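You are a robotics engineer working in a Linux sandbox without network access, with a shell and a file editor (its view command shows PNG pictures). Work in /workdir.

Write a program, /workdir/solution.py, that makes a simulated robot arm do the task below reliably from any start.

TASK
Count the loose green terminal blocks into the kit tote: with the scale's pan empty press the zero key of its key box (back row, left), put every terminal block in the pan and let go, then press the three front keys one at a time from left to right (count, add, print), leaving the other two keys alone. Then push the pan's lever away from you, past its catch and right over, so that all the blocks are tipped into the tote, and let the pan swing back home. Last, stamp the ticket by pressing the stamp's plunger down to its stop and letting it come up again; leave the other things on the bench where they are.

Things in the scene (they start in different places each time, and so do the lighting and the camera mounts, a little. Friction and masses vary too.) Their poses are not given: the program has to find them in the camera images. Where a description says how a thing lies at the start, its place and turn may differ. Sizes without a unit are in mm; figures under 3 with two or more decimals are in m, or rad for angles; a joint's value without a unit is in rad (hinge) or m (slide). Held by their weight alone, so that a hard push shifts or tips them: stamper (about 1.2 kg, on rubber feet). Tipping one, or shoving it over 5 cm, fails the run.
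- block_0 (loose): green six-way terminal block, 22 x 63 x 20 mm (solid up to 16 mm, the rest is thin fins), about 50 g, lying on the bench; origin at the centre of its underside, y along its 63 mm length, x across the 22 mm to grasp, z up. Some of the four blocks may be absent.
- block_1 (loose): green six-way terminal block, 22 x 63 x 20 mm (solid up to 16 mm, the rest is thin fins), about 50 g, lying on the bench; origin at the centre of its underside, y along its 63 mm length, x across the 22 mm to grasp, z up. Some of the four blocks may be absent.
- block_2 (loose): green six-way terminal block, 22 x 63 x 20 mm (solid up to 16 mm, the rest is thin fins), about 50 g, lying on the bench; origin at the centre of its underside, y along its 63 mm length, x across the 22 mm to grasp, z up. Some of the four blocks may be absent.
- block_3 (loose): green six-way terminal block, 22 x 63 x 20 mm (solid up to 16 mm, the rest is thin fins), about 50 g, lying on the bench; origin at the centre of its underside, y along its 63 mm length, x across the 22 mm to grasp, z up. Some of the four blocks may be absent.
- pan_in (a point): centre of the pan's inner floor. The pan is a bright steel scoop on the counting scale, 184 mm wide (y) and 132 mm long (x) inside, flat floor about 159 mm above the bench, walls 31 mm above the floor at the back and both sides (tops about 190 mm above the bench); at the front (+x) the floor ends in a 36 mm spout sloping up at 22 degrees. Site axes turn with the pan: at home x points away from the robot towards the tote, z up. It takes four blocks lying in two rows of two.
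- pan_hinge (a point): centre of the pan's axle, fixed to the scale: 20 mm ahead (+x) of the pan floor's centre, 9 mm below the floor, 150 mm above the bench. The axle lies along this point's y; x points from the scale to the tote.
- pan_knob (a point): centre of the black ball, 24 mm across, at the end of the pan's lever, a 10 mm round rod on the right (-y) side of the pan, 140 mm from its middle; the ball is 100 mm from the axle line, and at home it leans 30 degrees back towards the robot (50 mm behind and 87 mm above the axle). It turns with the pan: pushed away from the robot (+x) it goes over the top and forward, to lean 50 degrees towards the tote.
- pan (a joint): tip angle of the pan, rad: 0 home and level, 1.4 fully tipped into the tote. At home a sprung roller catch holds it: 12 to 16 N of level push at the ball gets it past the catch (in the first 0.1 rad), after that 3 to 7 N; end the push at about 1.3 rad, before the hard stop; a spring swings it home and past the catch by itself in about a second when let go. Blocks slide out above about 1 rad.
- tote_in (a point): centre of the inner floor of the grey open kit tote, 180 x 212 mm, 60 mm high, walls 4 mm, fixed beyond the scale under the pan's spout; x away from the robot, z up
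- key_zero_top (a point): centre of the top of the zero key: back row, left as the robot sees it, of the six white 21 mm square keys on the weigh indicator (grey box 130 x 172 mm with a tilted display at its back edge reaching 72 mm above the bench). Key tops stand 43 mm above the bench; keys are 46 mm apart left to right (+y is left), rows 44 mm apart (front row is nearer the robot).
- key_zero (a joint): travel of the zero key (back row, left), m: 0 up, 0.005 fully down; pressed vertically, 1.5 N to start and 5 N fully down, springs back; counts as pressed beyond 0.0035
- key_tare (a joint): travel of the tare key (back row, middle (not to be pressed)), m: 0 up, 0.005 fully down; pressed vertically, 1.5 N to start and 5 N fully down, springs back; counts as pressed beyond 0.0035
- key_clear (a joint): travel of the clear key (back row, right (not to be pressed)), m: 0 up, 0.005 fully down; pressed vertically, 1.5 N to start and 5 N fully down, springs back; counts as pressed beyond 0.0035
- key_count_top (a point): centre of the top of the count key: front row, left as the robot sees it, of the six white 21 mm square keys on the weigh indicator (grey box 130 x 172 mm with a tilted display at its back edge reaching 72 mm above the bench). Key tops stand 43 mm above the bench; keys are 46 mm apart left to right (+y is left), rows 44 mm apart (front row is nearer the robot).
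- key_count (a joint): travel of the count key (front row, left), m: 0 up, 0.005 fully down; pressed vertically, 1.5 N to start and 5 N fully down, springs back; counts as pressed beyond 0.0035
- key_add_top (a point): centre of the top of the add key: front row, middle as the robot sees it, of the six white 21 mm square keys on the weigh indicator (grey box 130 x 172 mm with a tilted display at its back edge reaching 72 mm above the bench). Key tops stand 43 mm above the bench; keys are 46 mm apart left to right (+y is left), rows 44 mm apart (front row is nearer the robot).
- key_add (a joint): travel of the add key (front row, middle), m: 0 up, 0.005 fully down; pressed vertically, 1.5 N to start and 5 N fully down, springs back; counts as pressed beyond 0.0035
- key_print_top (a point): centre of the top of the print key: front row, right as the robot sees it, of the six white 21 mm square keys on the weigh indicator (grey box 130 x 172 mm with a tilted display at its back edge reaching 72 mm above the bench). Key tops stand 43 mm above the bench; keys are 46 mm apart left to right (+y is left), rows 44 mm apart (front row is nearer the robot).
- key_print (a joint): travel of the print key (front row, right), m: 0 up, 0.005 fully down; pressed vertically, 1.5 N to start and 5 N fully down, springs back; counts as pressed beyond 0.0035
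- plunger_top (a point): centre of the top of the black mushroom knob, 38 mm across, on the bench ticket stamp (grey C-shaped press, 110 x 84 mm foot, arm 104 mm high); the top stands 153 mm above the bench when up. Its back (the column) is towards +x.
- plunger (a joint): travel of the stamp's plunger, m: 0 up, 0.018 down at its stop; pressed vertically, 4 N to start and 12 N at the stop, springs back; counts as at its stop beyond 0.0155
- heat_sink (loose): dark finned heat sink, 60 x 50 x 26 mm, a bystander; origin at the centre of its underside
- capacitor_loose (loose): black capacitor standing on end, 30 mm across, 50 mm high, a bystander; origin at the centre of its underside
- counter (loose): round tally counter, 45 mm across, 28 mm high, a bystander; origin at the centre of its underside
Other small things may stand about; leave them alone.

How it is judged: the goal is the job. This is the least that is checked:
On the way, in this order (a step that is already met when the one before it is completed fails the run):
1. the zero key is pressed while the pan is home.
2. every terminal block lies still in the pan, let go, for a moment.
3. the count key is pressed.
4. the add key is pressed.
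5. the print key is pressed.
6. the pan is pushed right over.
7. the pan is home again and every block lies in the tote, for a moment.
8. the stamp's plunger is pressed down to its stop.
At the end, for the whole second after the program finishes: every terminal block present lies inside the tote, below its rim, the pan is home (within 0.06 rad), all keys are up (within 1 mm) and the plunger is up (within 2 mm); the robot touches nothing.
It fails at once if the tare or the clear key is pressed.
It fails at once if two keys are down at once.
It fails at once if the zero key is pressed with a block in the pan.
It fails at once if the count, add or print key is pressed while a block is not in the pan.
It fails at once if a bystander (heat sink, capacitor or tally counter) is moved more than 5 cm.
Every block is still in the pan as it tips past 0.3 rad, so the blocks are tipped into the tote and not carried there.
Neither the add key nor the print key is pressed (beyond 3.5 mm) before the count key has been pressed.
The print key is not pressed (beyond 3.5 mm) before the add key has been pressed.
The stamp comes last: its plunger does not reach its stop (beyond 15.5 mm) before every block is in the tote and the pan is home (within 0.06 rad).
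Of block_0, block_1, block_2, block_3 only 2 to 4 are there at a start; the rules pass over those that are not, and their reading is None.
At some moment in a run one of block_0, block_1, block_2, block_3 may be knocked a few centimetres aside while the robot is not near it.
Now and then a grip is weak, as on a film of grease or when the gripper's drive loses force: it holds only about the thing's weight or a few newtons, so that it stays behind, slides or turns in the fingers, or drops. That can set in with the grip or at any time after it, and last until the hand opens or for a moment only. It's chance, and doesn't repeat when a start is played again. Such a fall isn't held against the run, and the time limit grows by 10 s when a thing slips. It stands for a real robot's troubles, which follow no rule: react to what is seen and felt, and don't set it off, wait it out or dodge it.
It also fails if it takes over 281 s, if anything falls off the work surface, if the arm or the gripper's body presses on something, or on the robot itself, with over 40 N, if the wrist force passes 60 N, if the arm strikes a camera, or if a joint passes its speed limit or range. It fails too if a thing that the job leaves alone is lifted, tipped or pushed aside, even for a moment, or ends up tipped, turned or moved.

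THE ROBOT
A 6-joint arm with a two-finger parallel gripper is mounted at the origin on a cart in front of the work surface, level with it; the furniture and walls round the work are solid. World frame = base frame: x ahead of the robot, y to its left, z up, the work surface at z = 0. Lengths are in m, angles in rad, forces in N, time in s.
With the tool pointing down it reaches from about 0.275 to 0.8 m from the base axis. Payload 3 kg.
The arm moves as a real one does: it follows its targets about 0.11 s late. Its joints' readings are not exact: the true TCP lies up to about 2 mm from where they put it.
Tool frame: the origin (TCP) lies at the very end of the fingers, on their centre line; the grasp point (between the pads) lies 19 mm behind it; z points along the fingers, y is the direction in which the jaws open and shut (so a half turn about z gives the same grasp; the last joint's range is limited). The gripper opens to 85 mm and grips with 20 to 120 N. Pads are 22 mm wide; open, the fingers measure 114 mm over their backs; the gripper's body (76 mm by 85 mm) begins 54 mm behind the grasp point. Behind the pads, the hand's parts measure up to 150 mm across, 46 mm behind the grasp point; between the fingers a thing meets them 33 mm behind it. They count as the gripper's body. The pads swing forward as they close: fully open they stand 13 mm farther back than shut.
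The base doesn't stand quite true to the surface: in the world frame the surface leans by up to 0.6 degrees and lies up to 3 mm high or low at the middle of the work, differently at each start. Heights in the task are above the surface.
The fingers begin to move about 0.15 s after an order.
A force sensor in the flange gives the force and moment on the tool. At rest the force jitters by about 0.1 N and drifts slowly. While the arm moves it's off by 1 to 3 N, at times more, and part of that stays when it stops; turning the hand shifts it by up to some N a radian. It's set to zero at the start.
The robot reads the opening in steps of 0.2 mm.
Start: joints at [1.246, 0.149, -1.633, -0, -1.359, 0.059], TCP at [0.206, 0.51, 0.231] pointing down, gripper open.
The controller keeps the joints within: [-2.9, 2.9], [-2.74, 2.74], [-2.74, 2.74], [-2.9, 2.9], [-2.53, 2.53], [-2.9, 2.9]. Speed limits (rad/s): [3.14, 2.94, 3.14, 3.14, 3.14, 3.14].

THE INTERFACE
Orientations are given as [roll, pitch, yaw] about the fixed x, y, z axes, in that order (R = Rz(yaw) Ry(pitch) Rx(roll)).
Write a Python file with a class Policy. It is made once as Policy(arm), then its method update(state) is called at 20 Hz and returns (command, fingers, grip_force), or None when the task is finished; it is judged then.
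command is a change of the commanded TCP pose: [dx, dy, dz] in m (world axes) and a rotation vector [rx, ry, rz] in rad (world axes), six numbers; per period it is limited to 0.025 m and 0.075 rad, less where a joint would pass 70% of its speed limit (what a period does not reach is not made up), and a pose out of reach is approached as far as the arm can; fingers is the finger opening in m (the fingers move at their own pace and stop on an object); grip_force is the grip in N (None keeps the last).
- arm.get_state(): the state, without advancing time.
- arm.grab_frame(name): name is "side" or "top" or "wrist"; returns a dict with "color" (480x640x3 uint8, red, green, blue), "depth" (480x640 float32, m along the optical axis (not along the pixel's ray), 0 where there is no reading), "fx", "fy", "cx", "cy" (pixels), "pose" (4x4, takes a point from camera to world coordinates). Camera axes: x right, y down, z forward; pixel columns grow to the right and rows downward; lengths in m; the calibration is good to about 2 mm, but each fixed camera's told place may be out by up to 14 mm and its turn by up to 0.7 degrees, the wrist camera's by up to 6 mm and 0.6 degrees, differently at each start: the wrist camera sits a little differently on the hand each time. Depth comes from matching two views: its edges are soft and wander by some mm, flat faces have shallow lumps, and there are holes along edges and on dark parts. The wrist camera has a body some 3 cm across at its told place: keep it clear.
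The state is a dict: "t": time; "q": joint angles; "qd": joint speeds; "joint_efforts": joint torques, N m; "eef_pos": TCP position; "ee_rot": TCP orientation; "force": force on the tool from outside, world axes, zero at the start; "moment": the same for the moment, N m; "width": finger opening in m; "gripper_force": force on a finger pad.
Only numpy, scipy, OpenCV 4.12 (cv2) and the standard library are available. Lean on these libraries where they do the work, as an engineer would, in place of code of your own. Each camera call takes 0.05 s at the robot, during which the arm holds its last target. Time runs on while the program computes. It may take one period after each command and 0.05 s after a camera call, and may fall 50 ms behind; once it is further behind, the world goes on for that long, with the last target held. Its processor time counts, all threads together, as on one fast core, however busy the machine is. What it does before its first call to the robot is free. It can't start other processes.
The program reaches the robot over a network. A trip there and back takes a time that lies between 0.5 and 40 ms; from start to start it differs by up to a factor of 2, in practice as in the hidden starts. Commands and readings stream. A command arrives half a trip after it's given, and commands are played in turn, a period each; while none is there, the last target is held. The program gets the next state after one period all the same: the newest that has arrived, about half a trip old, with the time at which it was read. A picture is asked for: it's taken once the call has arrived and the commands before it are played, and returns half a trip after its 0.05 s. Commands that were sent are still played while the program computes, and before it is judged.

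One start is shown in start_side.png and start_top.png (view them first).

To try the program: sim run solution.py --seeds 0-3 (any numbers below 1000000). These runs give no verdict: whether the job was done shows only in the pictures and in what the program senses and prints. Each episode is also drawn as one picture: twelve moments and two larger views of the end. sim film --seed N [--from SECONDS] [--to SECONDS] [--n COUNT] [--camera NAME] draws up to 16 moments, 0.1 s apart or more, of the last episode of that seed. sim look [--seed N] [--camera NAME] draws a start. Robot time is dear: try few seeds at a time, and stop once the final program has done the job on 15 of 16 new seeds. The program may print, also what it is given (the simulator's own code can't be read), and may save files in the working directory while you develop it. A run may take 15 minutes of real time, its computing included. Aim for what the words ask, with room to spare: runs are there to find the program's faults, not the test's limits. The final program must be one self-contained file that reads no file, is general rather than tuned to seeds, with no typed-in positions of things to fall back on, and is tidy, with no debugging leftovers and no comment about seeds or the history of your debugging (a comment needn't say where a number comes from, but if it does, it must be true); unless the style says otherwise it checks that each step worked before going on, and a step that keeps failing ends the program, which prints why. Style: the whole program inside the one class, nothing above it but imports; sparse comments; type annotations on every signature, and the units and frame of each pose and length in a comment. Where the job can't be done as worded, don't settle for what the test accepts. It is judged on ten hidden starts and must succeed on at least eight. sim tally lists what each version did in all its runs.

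```bash
cd /workdir; ls -la; sim --help; nproc; python3 -c "import numpy, scipy, cv2; print(numpy.__version__, scipy.__version__, cv2.__version__)"; python3 --version
```

View /workdir/start_side.png

View /workdir/start_top.png

```text
total 768
drwxr-xr-x  3 agent agent   4096 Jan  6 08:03 .
drwxr-xr-x 23 root  root    4096 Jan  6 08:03 ..
drwxr-xr-x  2 agent agent   4096 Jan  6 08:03 pics
-rw-r--r--  1 agent agent 380538 Jan  1  1970 start_side.png
-rw-r--r--  1 agent agent 392068 Jan  1  1970 start_top.png
usage: sim [-h] {run,look,film,tally} ...

positional arguments:
  {run,look,film,tally}

options:
  -h, --help            show this help message and exit
4
2.3.5 1.16.1 4.12.0
Python 3.13.15
```

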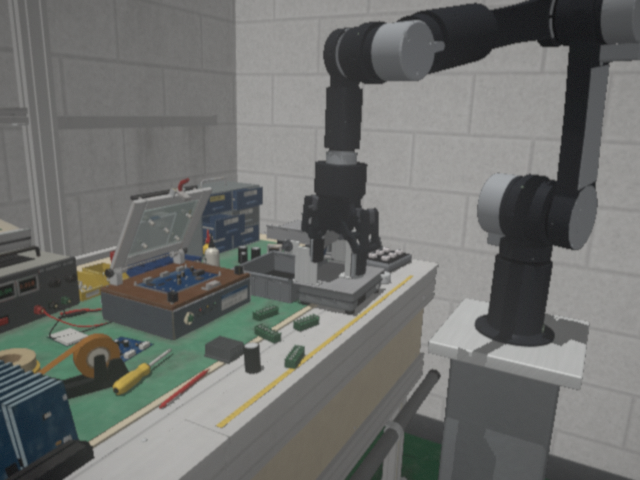

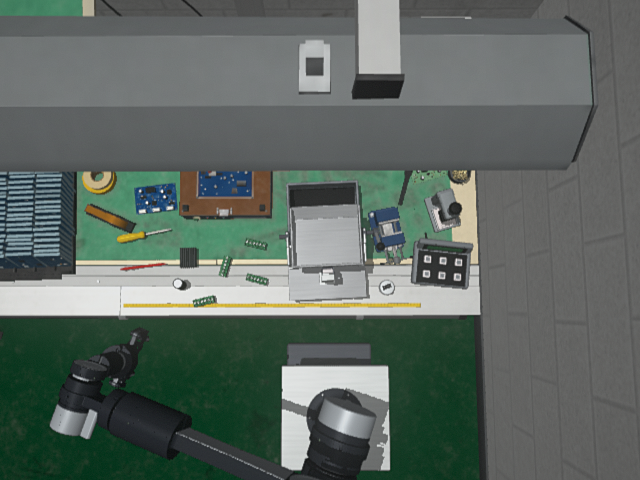

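```bash
cd /workdir; for c in run look film tally; do sim $c --help; done; ls pics; sim tally
```

```text
usage: sim run [-h] [--seeds SEEDS] [--film] program

positional arguments:
  program

options:
  -h, --help     show this help message and exit
  --seeds SEEDS
  --film
usage: sim look [-h] [--seed SEED] [--camera CAMERA]

options:
  -h, --help       show this help message and exit
  --seed SEED
  --camera CAMERA
usage: sim film [-h] [--seed SEED] [--from START] [--to STOP] [--n N]
                [--camera CAMERA]

options:
  -h, --help       show this help message and exit
  --seed SEED
  --from START
  --to STOP
  --n N
  --camera CAMERA
usage: sim tally [-h] [program]

positional arguments:
  program

options:
  -h, --help  show this help message and exit
no runs yet
```

```bash
cd /workdir; for s in 0 1 2 3; do sim look --seed $s --camera top; done; sim look --seed 0 --camera wrist;  sim look --seed 0 --camera side; ls pics
```

```text
picture: /workdir/pics/look_1.png
picture: /workdir/pics/look_2.png
picture: /workdir/pics/look_3.png
picture: /workdir/pics/look_4.png
picture: /workdir/pics/look_5.png
picture: /workdir/pics/look_6.png
look_1.png
look_2.png
look_3.png
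look_4.png
look_5.png
look_6.png
```

View /workdir/pics/look_1.png

View /workdir/pics/look_2.png

View /workdir/pics/look_3.png

View /workdir/pics/look_4.png

View /workdir/pics/look_5.png

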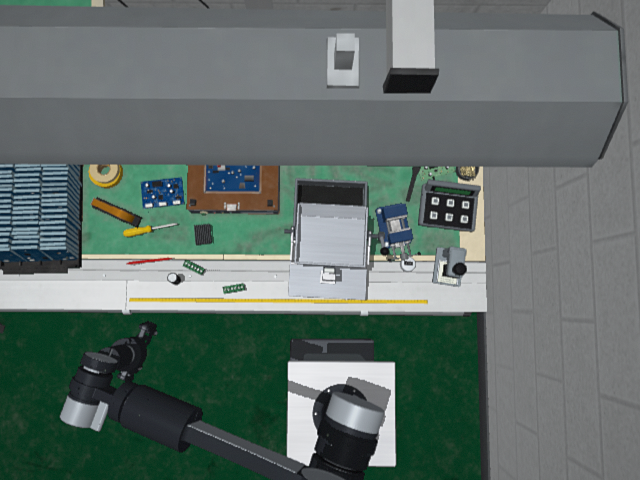

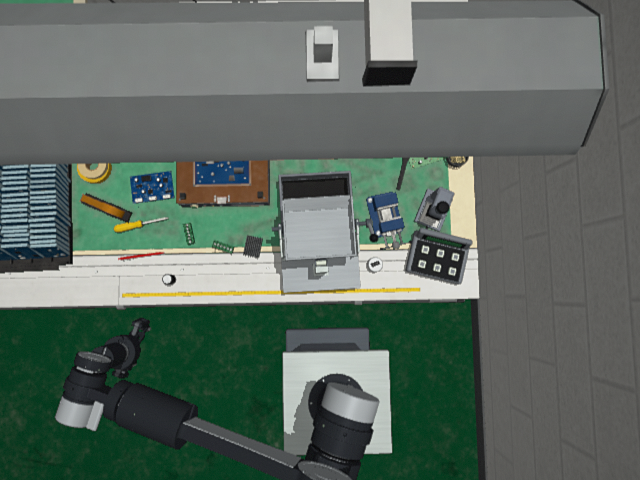

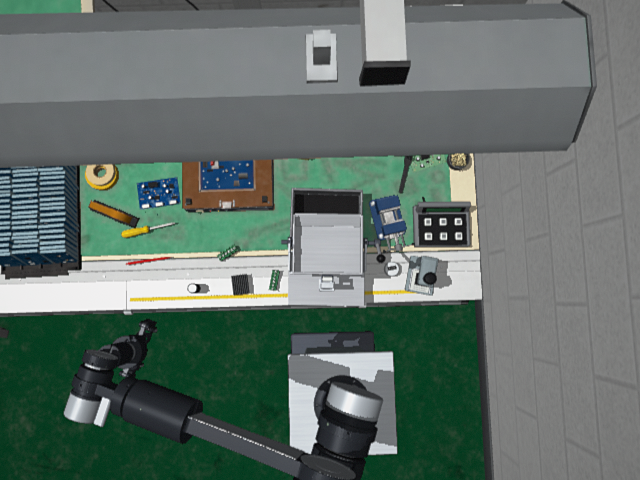

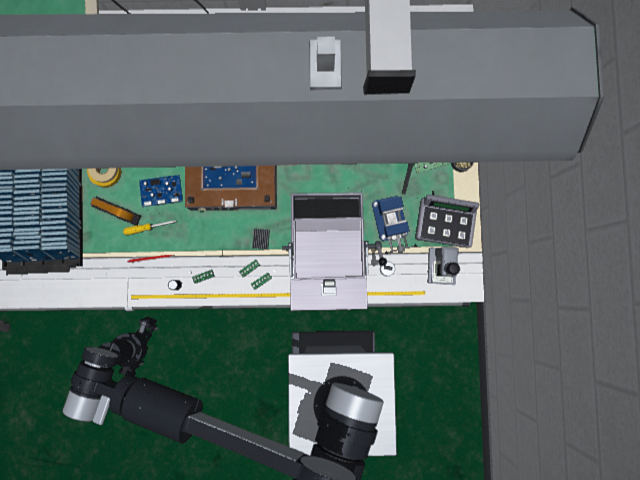

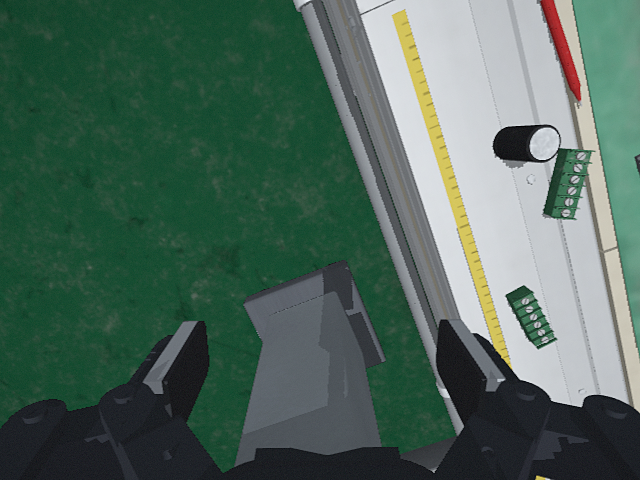

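```bash
mkdir -p /workdir/dev/data; cd /workdir; cat > dev/probe0.py <<'E'
import numpy as np, pickle, time
class Policy:
    def __init__(self, arm):
        self.arm=arm
    def update(self, s):
        print(s)
        d={n:self.arm.grab_frame(n) for n in ("top","side","wrist")}
        d['state']=s
        for n in ("top","side","wrist"):
            f=d[n]; print(n,f['fx'],f['fy'],f['cx'],f['cy'],list(f.keys())); print(np.round(f['pose'],4))
        pickle.dump(d,open('/workdir/dev/data/start_%d.pkl'%time.time_ns(),'wb'))
        return None
E
sim run dev/probe0.py --seeds 0; ls dev/data pics
```

```text
seed 0: ran (1.72 s, 0.17 s of it while the program computed)
  peaks (forces smoothed over 0.04 s; joint_speed as a share of its limit): {'wrist_N': 0.02, 'joint_speed': 0.0}
  printed:
    {'t': 0.0, 'q': array([ 1.24589882e+00,  1.49608259e-01, -1.63353937e+00,  8.14782530e-05,
           -1.35949845e+00,  5.88946206e-02]), 'qd': array([ 0.00097945, -0.00063215, -0.00206842, -0.00095815, -0.00202013,
           -0.00011309]), 'joint_efforts': array([-2.14137594e-02, -2.54431445e+01,  2.53122124e+01, -7.07925449e-01,
           -1.21098368e-02,  3.21523692e-03]), 'eef_pos': array([0.20582724, 0.50976973, 0.23075105]), 'ee_rot': array([-3.14157515e+00,  1.05629195e-03,  1.18698707e+00]), 'force': array([0., 0., 0.]), 'moment': array([-5.39419678e-05, -7.58980720e-04,  4.59115331e-04]), 'gripper_force': 0.0, 'width': 0.08537399999999999}
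    top 543.1117755681324 543.1117755681324 311.46452270413585 242.13867993244 ['color', 'depth', 'fx', 'fy', 'cx', 'cy', 'pose']
    [[-0.003  -0.9943  0.1063  0.3369]
     [-1.      0.0035  0.0042  0.0838]
     [-0.0045 -0.1062 -0.9943  1.6567]
     [ 0.      0.      0.      1.    ]]
    side 526.1413665791948 526.1413665791948 315.4207329313974 246.92134201210268 ['color', 'depth', 'fx', 'fy', 'cx', 'cy', 'pose']
    [[-0.8769 -0.1013  0.4699 -0.1516]
     [-0.4805  0.2135 -0.8506  1.1994]
     [-0.0142 -0.9717 -0.2358  0.4585]
     [ 0.      0.      0.      1.    ]]
    wrist 388.60506301258295 388.60506301258295 319.0115845776012 241.36688605455484 ['color', 'depth', 'fx', 'fy', 'cx', 'cy', 'pose']
    [[ 9.274e-01 -3.574e-01 -1.106e-01  2.339e-01]
     [-3.742e-01 -8.860e-01 -2.738e-01  5.783e-01]
     [-1.000e-04  2.953e-01 -9.554e-01  3.745e-01]
     [ 0.000e+00  0.000e+00  0.000e+00  1.000e+00]]
1 run
dev/data:
start_1799222854613356550.pkl

pics:
look_1.png
look_2.png
look_3.png
look_4.png
look_5.png
look_6.png
```

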